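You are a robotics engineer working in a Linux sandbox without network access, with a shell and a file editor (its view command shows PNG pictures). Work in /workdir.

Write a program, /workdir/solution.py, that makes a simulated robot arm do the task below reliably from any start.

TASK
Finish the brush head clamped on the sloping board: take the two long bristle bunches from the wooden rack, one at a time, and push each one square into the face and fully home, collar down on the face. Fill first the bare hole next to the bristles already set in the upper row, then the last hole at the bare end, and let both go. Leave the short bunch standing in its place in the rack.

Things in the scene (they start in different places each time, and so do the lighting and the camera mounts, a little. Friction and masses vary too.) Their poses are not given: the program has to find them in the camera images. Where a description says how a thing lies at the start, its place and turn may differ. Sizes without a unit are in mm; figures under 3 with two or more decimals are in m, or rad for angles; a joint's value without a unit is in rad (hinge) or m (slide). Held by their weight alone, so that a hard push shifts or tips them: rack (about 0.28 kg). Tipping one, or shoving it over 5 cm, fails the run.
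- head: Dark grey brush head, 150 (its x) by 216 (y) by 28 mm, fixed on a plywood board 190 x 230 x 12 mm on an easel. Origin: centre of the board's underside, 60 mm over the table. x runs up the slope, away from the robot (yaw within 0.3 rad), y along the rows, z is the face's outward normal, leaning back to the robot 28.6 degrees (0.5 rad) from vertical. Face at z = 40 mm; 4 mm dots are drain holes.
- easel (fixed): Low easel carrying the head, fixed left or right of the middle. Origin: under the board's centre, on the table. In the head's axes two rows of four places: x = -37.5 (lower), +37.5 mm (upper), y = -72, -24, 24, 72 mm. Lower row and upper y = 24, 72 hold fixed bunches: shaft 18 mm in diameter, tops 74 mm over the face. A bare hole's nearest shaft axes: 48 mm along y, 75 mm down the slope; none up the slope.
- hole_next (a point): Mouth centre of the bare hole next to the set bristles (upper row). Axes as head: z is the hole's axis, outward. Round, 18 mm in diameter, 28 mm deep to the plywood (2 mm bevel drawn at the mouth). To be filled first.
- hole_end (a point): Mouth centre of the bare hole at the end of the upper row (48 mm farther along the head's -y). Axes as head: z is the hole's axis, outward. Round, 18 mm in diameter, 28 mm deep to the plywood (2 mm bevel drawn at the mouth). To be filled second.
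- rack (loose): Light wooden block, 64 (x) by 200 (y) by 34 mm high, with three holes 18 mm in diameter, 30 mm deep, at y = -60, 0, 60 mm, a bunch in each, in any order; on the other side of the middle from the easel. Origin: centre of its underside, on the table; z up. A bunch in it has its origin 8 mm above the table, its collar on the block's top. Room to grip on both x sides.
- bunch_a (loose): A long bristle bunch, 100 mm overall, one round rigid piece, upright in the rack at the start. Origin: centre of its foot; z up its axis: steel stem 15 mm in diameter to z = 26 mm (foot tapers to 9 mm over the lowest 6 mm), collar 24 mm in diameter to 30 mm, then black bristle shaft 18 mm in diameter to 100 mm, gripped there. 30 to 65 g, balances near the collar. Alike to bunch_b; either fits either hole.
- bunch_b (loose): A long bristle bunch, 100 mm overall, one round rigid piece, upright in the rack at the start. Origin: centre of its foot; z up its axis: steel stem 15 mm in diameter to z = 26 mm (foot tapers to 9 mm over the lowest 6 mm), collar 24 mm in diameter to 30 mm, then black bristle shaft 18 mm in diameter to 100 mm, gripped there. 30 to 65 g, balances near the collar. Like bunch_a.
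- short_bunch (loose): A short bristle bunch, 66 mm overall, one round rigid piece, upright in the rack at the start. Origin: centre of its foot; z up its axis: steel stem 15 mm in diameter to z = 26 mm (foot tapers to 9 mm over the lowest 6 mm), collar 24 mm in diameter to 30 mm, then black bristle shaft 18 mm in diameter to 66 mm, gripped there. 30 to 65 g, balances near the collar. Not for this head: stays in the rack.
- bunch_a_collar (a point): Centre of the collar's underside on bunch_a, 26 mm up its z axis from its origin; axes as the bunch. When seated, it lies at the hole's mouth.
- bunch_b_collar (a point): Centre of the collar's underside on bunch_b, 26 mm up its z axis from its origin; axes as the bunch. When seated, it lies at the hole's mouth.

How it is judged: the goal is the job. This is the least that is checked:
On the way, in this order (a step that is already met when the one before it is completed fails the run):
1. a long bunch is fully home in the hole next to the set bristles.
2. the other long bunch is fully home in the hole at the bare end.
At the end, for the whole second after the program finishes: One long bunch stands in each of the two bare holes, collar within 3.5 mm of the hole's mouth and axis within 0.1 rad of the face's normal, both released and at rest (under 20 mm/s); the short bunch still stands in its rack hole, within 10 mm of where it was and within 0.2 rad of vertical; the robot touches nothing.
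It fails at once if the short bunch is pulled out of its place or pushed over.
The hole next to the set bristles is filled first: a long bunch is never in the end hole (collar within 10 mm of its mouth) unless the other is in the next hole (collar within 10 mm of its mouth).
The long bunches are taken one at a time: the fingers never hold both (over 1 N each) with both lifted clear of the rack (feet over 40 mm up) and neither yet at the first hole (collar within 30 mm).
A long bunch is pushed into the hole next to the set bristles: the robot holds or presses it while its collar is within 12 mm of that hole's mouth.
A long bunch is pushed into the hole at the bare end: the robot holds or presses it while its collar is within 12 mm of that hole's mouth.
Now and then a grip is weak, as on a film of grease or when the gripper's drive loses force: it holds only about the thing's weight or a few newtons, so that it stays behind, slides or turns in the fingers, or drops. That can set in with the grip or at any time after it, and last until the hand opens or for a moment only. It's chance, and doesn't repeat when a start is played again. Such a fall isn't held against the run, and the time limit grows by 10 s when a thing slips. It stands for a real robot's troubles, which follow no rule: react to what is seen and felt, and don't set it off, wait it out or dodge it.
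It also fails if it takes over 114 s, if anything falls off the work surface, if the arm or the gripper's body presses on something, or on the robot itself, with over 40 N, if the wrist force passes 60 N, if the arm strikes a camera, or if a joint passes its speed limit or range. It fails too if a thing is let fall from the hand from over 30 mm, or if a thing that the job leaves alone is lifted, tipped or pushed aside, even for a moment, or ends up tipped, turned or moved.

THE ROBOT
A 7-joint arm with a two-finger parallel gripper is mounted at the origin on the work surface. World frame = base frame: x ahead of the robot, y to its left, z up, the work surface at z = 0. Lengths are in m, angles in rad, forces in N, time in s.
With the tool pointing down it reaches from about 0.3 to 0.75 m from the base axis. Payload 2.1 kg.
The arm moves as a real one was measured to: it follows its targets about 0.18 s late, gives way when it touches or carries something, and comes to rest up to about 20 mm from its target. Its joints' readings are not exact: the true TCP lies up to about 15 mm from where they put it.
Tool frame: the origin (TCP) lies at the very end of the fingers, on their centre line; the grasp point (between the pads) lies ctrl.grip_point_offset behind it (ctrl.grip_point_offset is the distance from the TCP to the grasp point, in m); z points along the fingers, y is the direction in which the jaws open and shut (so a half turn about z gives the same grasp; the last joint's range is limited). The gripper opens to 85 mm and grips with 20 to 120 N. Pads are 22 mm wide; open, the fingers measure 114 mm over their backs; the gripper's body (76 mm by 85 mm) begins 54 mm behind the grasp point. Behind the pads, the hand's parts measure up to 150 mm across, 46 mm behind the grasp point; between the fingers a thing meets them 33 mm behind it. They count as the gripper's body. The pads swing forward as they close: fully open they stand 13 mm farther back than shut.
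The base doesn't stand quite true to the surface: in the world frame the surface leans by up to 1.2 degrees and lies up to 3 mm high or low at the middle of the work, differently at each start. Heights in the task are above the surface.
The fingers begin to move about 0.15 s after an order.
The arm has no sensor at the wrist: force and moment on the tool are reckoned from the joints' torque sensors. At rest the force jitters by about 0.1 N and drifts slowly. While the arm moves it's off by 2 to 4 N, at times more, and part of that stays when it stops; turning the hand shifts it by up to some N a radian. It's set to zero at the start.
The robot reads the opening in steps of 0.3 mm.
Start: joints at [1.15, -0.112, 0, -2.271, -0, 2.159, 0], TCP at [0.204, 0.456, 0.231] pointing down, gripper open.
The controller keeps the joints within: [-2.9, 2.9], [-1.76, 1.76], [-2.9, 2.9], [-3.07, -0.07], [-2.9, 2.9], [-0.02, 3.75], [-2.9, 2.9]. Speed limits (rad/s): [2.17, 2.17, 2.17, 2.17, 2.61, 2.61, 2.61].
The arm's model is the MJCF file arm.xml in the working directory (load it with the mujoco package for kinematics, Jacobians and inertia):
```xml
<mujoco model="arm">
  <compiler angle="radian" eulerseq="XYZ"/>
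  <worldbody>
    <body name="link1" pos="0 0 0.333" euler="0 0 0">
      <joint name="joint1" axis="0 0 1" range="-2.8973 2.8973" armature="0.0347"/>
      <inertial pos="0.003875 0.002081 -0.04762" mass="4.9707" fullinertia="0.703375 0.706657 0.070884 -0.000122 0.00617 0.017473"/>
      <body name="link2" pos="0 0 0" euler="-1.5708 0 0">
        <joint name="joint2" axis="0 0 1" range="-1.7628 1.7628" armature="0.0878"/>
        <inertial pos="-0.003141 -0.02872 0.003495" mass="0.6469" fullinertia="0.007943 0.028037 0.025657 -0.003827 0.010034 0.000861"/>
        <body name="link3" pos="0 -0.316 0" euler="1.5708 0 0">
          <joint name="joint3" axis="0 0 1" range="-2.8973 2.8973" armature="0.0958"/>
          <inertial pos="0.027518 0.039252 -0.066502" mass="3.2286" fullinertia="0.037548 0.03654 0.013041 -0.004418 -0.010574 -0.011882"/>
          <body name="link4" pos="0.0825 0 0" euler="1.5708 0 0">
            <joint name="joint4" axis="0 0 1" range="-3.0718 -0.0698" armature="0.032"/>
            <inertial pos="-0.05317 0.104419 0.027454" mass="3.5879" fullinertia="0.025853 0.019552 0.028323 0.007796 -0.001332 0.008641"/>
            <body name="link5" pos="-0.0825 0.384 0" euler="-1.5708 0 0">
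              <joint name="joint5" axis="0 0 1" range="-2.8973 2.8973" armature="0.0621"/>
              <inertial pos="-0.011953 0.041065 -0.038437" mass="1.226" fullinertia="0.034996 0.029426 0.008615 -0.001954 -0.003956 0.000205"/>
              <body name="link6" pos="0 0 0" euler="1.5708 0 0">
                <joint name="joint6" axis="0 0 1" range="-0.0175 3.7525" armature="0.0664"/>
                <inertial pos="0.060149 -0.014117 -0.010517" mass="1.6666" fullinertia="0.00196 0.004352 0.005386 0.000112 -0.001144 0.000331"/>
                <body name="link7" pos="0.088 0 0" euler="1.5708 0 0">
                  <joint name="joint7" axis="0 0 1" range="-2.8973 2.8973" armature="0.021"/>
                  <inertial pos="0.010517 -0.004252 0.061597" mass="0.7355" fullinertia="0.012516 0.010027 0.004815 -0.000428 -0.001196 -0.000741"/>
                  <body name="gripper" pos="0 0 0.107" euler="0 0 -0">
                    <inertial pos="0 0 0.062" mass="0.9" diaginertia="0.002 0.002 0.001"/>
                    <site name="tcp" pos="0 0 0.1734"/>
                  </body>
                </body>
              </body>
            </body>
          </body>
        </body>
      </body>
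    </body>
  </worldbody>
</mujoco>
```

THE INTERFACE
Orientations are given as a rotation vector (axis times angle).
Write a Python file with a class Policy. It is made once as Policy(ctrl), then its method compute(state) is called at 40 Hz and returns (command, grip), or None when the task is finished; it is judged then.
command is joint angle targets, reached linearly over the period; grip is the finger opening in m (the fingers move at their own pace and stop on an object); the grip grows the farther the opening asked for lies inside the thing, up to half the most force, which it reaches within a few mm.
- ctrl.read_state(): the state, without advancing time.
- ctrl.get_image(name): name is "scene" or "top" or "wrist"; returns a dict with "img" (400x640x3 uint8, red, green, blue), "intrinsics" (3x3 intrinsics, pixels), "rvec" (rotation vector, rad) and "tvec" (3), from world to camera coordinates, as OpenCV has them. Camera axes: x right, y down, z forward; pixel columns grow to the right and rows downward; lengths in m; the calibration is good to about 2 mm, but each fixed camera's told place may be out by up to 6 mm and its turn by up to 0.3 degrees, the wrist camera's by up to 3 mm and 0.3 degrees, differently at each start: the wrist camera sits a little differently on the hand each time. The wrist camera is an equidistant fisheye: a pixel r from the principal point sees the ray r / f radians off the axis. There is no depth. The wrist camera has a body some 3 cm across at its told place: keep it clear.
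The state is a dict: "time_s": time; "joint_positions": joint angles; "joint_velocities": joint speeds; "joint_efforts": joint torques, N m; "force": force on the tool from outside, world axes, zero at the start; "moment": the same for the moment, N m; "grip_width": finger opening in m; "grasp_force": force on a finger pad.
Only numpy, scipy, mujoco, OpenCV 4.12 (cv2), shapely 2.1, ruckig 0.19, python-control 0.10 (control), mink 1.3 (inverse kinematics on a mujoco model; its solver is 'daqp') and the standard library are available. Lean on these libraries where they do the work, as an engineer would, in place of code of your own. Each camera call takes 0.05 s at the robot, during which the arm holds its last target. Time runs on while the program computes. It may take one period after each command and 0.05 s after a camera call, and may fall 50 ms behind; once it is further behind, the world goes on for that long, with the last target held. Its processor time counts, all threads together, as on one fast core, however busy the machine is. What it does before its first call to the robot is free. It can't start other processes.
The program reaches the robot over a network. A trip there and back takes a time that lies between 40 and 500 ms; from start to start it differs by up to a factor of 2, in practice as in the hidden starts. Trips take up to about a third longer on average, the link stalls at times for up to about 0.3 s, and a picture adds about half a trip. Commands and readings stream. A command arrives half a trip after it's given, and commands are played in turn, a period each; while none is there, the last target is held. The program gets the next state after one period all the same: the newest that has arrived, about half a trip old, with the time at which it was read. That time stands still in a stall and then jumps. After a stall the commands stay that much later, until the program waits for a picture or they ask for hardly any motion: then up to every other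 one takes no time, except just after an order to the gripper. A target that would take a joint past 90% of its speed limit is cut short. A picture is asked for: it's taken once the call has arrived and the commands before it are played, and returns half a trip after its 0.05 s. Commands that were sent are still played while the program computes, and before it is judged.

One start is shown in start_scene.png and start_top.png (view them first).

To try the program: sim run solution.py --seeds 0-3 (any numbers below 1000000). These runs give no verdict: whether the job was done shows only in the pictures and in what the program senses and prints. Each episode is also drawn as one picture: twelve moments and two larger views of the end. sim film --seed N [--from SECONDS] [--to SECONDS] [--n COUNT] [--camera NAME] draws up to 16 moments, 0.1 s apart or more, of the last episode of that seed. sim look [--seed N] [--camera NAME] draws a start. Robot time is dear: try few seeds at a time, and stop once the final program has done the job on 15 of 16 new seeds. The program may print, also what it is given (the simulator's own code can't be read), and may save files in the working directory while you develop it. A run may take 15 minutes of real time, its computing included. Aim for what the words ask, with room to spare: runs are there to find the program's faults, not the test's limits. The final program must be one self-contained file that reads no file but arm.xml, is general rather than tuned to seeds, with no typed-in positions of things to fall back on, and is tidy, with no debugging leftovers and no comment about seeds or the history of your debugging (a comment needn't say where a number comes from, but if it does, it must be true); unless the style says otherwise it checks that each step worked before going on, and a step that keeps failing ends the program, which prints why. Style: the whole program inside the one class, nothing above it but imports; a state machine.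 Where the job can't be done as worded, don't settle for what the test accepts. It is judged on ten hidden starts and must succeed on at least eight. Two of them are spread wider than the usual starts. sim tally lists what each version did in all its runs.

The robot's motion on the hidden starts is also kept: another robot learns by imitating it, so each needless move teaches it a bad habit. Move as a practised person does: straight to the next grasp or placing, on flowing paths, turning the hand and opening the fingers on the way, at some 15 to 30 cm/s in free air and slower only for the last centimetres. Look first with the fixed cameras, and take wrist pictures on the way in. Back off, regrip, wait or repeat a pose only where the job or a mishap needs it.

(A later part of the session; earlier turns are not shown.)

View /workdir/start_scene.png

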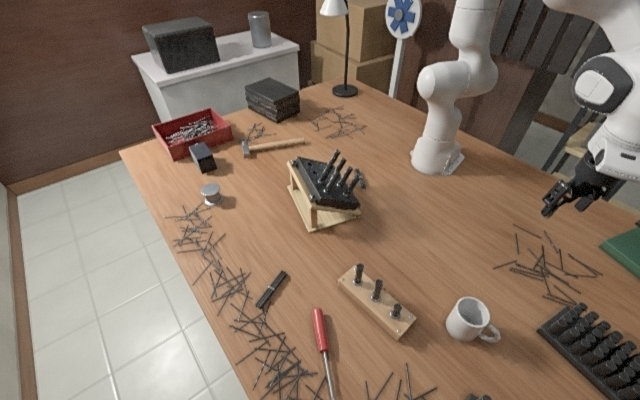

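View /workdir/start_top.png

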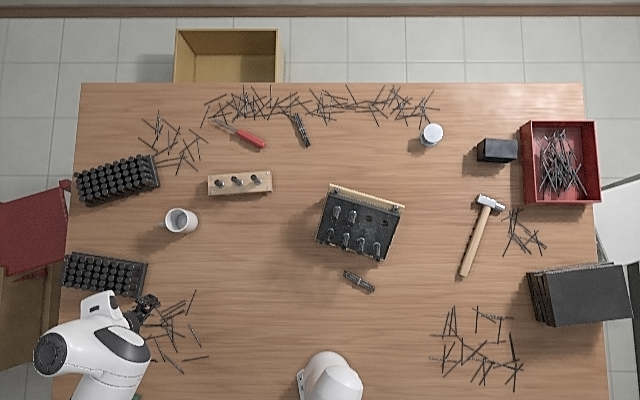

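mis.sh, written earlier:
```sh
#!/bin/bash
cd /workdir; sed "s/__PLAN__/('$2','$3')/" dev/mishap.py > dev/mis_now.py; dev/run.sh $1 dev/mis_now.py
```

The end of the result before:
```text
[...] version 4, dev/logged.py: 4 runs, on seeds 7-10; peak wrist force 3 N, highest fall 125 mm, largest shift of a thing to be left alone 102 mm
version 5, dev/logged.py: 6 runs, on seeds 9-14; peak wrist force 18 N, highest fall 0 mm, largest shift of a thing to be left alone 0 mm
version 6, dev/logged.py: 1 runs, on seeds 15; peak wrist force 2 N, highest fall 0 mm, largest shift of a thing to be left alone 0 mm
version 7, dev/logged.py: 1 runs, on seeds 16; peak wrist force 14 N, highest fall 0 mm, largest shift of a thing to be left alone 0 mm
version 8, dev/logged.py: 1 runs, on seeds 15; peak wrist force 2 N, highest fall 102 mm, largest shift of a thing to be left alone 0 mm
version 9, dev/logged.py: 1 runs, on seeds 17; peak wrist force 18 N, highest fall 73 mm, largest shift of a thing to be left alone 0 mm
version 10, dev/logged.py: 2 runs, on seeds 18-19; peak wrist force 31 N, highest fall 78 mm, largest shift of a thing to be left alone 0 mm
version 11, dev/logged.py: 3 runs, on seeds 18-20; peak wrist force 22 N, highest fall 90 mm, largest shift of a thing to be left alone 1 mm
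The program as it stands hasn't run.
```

```bash
cd /workdir && cat -n solution.py | sed -n 706,786p; cat -n solution.py | sed -n '1000,$p'; cat dev/mishap.py
```

```bash
cd /workdir && dev/mis.sh 20 none table
```

```text
   706	
   707	    # ----------------------------------------------------------------------- edge models
   708	    # A model gives, for the camera's place (eye) in the thing's axes, a table of edge points:
   709	    # position, tangent (the inside is on its left), the channel that shows the edge, and the sign
   710	    # of that channel's step from inside to outside (0 if it depends on the light).
   711	
   712	    @staticmethod
   713	    def segment(a, b, channel, sign, spacing=0.005):
   714	        a, b = np.array(a, float), np.array(b, float)
   715	        length = np.linalg.norm(b - a)
   716	        n = max(2, round(length / spacing))
   717	        return np.c_[a + np.outer((np.arange(n) + 0.5) / n, b - a), np.tile(np.r_[(b - a) / length, channel, sign], (n, 1))]
   718	
   719	    @staticmethod
   720	    def circle(centre, radius, channel, sign, n=32):
   721	        angle = np.arange(n) * 2 * np.pi / n
   722	        c, s, zero = np.cos(angle), np.sin(angle), np.zeros(n)
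   723	        return np.c_[centre + radius * np.c_[c, s, zero], -s, c, zero, zero + channel, zero + sign]
   724	
   725	    def flanks(self, eye, x, y, low, high, radius, channel, sign, spacing=0.005):
   726	        """The two silhouette lines of a cylinder along z."""
   727	        dx, dy = radius * np.array([y - eye[1], eye[0] - x]) / np.hypot(eye[0] - x, eye[1] - y)
   728	        return np.r_[self.segment((x + dx, y + dy, low), (x + dx, y + dy, high), channel, sign, spacing),
   729	                     self.segment((x - dx, y - dy, high), (x - dx, y - dy, low), channel, sign, spacing)]
   730	
   731	    def box_outline(self, eye, half, low, high, channel, sign):
   732	        """A box's outline from above: a side that faces the eye shows its lower edge."""
   733	        corners = np.array([(1, -1), (1, 1), (-1, 1), (-1, -1)]) * half
   734	        sides = []
   735	        for a, b in zip(corners, np.roll(corners, -1, axis=0)):
   736	            middle = (a + b) / 2
   737	            z = low if (eye[:2] - middle) @ middle > 0 else high
   738	            sides.append(self.segment((*a, z), (*b, z), channel, sign, 0.006))
   739	        return np.vstack(sides)
   740	
   741	    @staticmethod
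   742	    def unhidden(points, eye, cylinders):
   743	        """Which points lie behind none of the cylinders along z (x, y, low, high, radius)."""
   744	        c = np.array(cylinders, float)[None]
   745	        start, ray = points[:, None], (eye - points)[:, None] + 1e-9
   746	        ta, tb = ((c[..., i] - start[..., 2]) / ray[..., 2] for i in (2, 3))
   747	        near, far = np.maximum(np.minimum(ta, tb), 0.004), np.maximum(ta, tb)
   748	        offset = c[..., :2] - start[..., :2]
   749	        t = np.clip((offset * ray[..., :2]).sum(-1) / (ray[..., :2] ** 2).sum(-1), near, far)
   750	        gap = np.linalg.norm(offset - t[..., None] * ray[..., :2], axis=-1)
   751	        return ~((gap < c[..., 4]) & (far > near)).any(1)
   752	
   753	    def standing_model(self, eye, y, foot, length):
   754	        """An upright bunch against wood. The ragged bristles end 3 mm short of their tips."""
   755	        collar, top = foot + self.COLLAR_TOP, foot + length - 0.003
   756	        edges = np.r_[self.circle((0, y, top), self.SHAFT_R, self.BRIGHT, 1, 40),
   757	                      self.circle((0, y, collar - 0.002), self.COLLAR_R - 0.0005, self.WARM, 1, 24),
   758	                      self.flanks(eye, 0, y, collar + 0.02, top, self.SHAFT_R, self.BRIGHT, 1)]
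   759	        return edges[self.unhidden(edges[:, :3], eye, [(0, y, collar, top - 0.001, self.SHAFT_R - 0.0005)])]
   760	
   761	    def rack_model(self, eye, lengths):
   762	        bunches = [(y, length) for y, length in zip(self.SLOTS, lengths) if length]
   763	        half = np.add(self.RACK_HALF, 0.0004)  # the pale block looks a little larger than it is
   764	        edges = np.vstack([self.box_outline(eye, half, 0, self.RACK_TOP, self.YELLOW, -1),
   765	                           self.box_outline(eye, half, self.RACK_TOP, self.RACK_TOP, self.BRIGHT, -1)]
   766	                          + [self.standing_model(eye, y, self.RACK_FOOT, length) for y, length in bunches])
   767	        solids = [(0, y, self.RACK_TOP, self.RACK_FOOT + length - 0.004, self.SHAFT_R - 0.0005) for y, length in bunches]
   768	        return edges[self.unhidden(edges[:, :3], eye, solids)]
   769	
   770	    def head_model(self, eye, filled):
   771	        bunches = self.SET_BUNCHES + self.HOLES[:filled]
   772	        collar, top = (self.FACE + z - self.STEM for z in (self.COLLAR_TOP, self.LONG - 0.002))
   773	        half = np.array(self.HEAD_HALF)
   774	        board = self.box_outline(eye, self.BOARD_HALF, self.BOARD_TOP, self.BOARD_TOP, self.BRIGHT, -1)
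   775	        at_face = board[:, :2] + (eye[:2] - board[:, :2]) * (self.FACE - self.BOARD_TOP) / (eye[2] - self.BOARD_TOP)
   776	        edges = [board[(np.abs(at_face) > half + 0.003).any(1)]]
   777	        # A bead runs round the face: its outer edge, the change of colour, and its inner edge.
   778	        edges += [self.box_outline(eye, half + margin, self.FACE, self.FACE, channel, sign)
   779	                  for margin, channel, sign in ((0.0005, self.BRIGHT, 1), (-0.001, self.WARM, 1), (-0.0045, self.BRIGHT, -1))]
   780	        edges += [self.circle((*hole, self.FACE - 0.001), self.HOLE_R - 0.0005, self.BRIGHT, 1) for hole in self.HOLES[filled:]]
   781	        edges += [self.circle((*place, collar), self.COLLAR_R, self.BRIGHT, -1) for place in bunches]
   782	        edges = np.vstack(edges + [self.circle((*place, top), self.SHAFT_R, self.BRIGHT, 0, 24) for place in bunches])
   783	        solids = [(*place, collar, top - 0.001, self.SHAFT_R - 0.0005) for place in bunches]
   784	        return edges[self.unhidden(edges[:, :3], eye, solids)]
   785	
   786	    def bunch_model(self, eye):
  1000	        now, up = self.apply(self.bunch, (0, 0, self.SHAFT_MIDDLE)), self.rack[:3, 2]
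  1001	        shifts = (self.apply(self.top_error, grid[::8, ::8][bare[::8, ::8]]) - now) * (1, 1, 0)
  1002	        heading = np.arctan2(-self.bunch[1, 2], -self.bunch[0, 2])
  1003	        for shift in sorted(shifts, key=np.linalg.norm)[:30]:
  1004	            for turn in np.pi / 4 * np.array([0, 1, -1, 2, -2, 3, -3, 4]):
  1005	                yield self.lying_at(now + shift - (shift @ up) * up, heading + turn)
  1006	
  1007	    # ----------------------------------------------------- finding things: wrist camera
  1008	
  1009	    def calibrate(self, view):
  1010	        """Correct the camera's place on the hand by where it sees the pads."""
  1011	        edges = self.pad_model(self.reading["grip_width"])
  1012	        whole = SimpleNamespace(**{**vars(view), "hand": [], "size": view.channels[0].shape[::-1]})
  1013	        tool, _ = self.search(whole, view.tool, lambda eye: edges, self.shifts((0.005, 0.005, 0), 0.0005))
  1014	        tool, share = self.fit(whole, tool, lambda eye: edges, (0.003, 0.003, 0.001, 0, 0, 0), (2, 2))
  1015	        if share > 0.25:
  1016	            self.mount_error = np.linalg.inv(tool) @ view.tool
  1017	            view.pose = view.tool @ self.mount_error @ self.mount
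  1018	
  1019	    def track(self, view, pose, model, tilt):
  1020	        """Find a thing within a few centimetres of pose; tilt is how far its lean may be out."""
  1021	        def sparse(eye):
  1022	            return model(eye)[::2]
  1023	
  1024	        moves = self.shifts((0.036, 0.036, 0.02), (0.004, 0.004, 0.01))
  1025	        nearby = self.turned(self.shifts((0.003, 0.003, 0.008), (0.0015, 0.0015, 0.004)), 0, (0, 0, 0.04), 0.02)
  1026	        score, peaks = self.evidence(view, pose, sparse, moves, 3.0), []
  1027	        for _ in range(3):
  1028	            best = moves[score.argmax()]
  1029	            score[np.linalg.norm(moves[:, :2, 3] - best[:2, 3], axis=1) < 0.009] = -1
  1030	            peaks.append(self.search(view, pose @ best, sparse, nearby, 1.5))
  1031	        pose = max(peaks, key=lambda peak: peak[1])[0]
  1032	        return self.fit(view, pose, model, (0.01, 0.01, 0.01, tilt, tilt, 0.03), (4, 4, 3, 3, 2, 2))
  1033	
  1034	    def measure_head(self, view):
  1035	        """Update the head's pose. Seen much as last time, it can have changed only a little."""
  1036	        def model(eye):
  1037	            return self.head_model(eye, self.filled)
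  1038	
  1039	        if self.holding():
  1040	            view.hand += [(x, y, z - 0.01, z + 0.01, self.COLLAR_R + 0.002)
  1041	                          for x, y, z in self.apply(self.in_hand, np.outer(np.arange(0.01, 0.09, 0.015), (0, 0, 1)))]
  1042	        share = 0.0
  1043	        if self.head_seen_from is not None and np.linalg.norm(view.tool - self.head_seen_from) < 0.4:
  1044	            head, _ = self.search(view, self.head, model, self.shifts((0.006, 0.006, 0), 0.001), 1.5)
  1045	            head, share = self.fit(view, head, model, (0.002, 0.002, 0.0004, 0.002, 0.002, 0.003), (3, 2, 2))
  1046	        if share < 0.5:
  1047	            head, share = self.track(view, self.head, model, 0.008)
  1048	        if share > 0.4:
  1049	            self.head, self.head_seen_from = head, view.tool
  1050	        return share > 0.4
  1051	
  1052	    def find_in_rack(self, view):
  1053	        def model(eye):
  1054	            return self.standing_model(eye, 0, 0, self.LONG)
  1055	
  1056	        moves = self.turned(self.shifts((0.002, 0.002, 0), 0.001), self.COLLAR_TOP, (0.03, 0.03, 0), 0.015)
  1057	        bunch, evidence = self.search(view, self.in_slot(self.slot), model, moves)
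  1058	        return self.fit(view, bunch, model, (0.001, 0.001, 0, 0.01, 0.01, 0), (2, 2))[0], evidence
  1059	
  1060	    def find_in_hole(self, view):
  1061	        """The bunch in the hole, at whatever depth it stands, and the evidence for it."""
  1062	        def model(eye):
  1063	            edges = self.bunch_model(eye)
  1064	            return edges[edges[:, 2] > self.STEM]
  1065	
  1066	        moves = self.shifts((0.002, 0.002, 0.012), (0.001, 0.001, 0.002)) @ self.frame((0, 0, 0.010))
  1067	        return self.search(view, self.hole() @ self.frame((0, 0, -self.STEM)), model, moves)
  1068	
  1069	    def check_in_hand(self, view):
  1070	        """Update in_hand if the bunch has slid or turned in the fingers; returns whether it has."""
  1071	        pads = [(0, side * (self.SHAFT_R + 0.004), -0.1, 0, 0.006) for side in (1, -1)]
  1072	        close = SimpleNamespace(**{**vars(view), "hand": pads, "size": (view.size[0], self.HAND_ROW + 55)})
  1073	        bunch, pivot = view.tool @ self.in_hand, self.apply(np.linalg.inv(self.in_hand), (0, 0, -0.015))[2]
  1074	        fine = self.turned(self.shifts((0.0015, 0.001, 0.004), (0.00075, 0.001, 0.002)), pivot, (0, 0.025, 0), 0.0125)
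  1075	        wide = self.turned(self.shifts((0.0015, 0.001, 0.026), (0.0015, 0.001, 0.002)) @ self.frame((0, 0, -0.014)),
  1076	                           pivot, (0, 0.4, 0), 0.025)
  1077	        _, unmoved = self.search(close, bunch, self.bunch_model, fine)
  1078	        bunch, _ = self.search(close, bunch, self.bunch_model, wide)
  1079	        bunch, evidence = self.search(close, bunch, self.bunch_model, fine)
  1080	        moved = evidence > unmoved + 0.07
  1081	        if moved:
  1082	            self.in_hand = np.linalg.inv(view.tool) @ bunch
  1083	        return moved
  1084	
  1085	    def find_lying(self, view, turns, reach):
  1086	        """The lying bunch near where it is thought to be, tried after each of turns."""
  1087	        centre = self.apply(self.bunch, (0, 0, self.SHAFT_MIDDLE))
  1088	        heading, fits = np.arctan2(-self.bunch[1, 2], -self.bunch[0, 2]), []
  1089	        moves = self.turned(self.shifts((0.004, reach, reach), (0.004, 0.002, 0.003)), self.SHAFT_MIDDLE, (0.24, 0, 0), 0.06)
  1090	        for turn in turns:
  1091	            pose, _ = self.search(view, self.lying_at(centre, heading + turn), lambda eye: self.lying_model(eye)[::2], moves, 2.0)
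  1092	            pose, _ = self.fit(view, pose, self.lying_model, (0.002, 0.005, 0.005, 0.1, 0.005, 0))
  1093	            fits.append((self.evidence(view, pose, self.lying_model, np.eye(4)[None])[0], pose))
  1094	        evidence, pose = max(fits, key=lambda found: found[0])
  1095	        return pose, evidence

_B2 = Policy
class Policy(_B2):
    PLAN = __PLAN__
    def measure_head(s, v):
        r = super().measure_head(v)
        if s.state == 'aim' and s._todo() == 'miss':
            s._done.add(s.filled); s.head = s.head @ s.frame((0, .0075, 0)); s._undo = True
        return r
    def insert(s):
        r = yield from super().insert()
        if getattr(s, '_undo', 0): s.head = s.head @ s.frame((0, -.0075, 0)); s._undo = False
        return r
    def _todo(s):
        if not hasattr(s, '_done'): s._done = set(); s._hold = (0, 0)
        return None if s.filled in s._done or s.filled > 1 else s.PLAN[s.filled]
    def compute(s, st):
        r = super().compute(st)
        if r is None or s.lengths is None: return r
        m = s._todo()
        if m and s.state in ('carry', 'insert'):
            T = s.tool_pose(s.reference) @ s.in_hand; up = (np.linalg.inv(s.in_slot(s.slot)) @ T)[:3, 3]; hh = (np.linalg.inv(s.hole()) @ T)[:3, 3]
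            go = dict(behind=(up[2] > .001, 24, .021), slide=(up[2] > .002, 10, .0186), mouth=(s.state == 'insert' and hh[2] < .001, 30, .024),
                      table=(np.hypot(*up[:2]) > .06, 14, .025), late=(s.state == 'carry' and np.hypot(*hh[:2]) < .27, 14, .025), look=(s.state == 'insert', 20, .03), high=(up[2] > .05, 14, .025)).get(m)
            if go and go[0]: s._hold = go[1:]; s._done.add(s.filled); print('forced', m)
        if s._hold[0] > 0:
            s._hold = (s._hold[0] - 1, s._hold[1]); return r[0], max(r[1], s._hold[1])
        return r
```

```text
seed 20: ran (46.74 s, 1.07 s of it while the program computed)
  peaks (forces smoothed over 0.04 s; joint_speed as a share of its limit): {'wrist_N': 16.95, 'joint_speed': 0.56}
  printed:
    log /workdir/dev/data/run_3564607158.pkl
    Trying again: the grip is weak.
    forced table
    Trying again: the bunch slipped out.
    Trying again: the grip is weak.
    Both long bunches are home.
    reach@0.0 grasp@4.8 close@6.4 carry@7.2 regrip@7.6 close@8.7 carry@9.4 insert@12.0 release@14.6 reach@15.4 grasp@18.3 close@20.0 carry@20.6 recover@22.7 seek@22.8 hover@25.5 approach@29.6 grasp@31.8 close@34.3 carry@35.0 regrip@35.3 close@36.5 carry@37.1 insert@40.2 release@42.7 inspect@43.6
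    rackev=0.7 h=0.6 rackev=0.81 lying=0.45 lying=0.46 h=-1.8 holeev=(0.55, 0)
    WEAK force 0.0
seed 20 drawn, picture: /workdir/pics/film_30_20.png
1 run
-> s20_1.pkl
```

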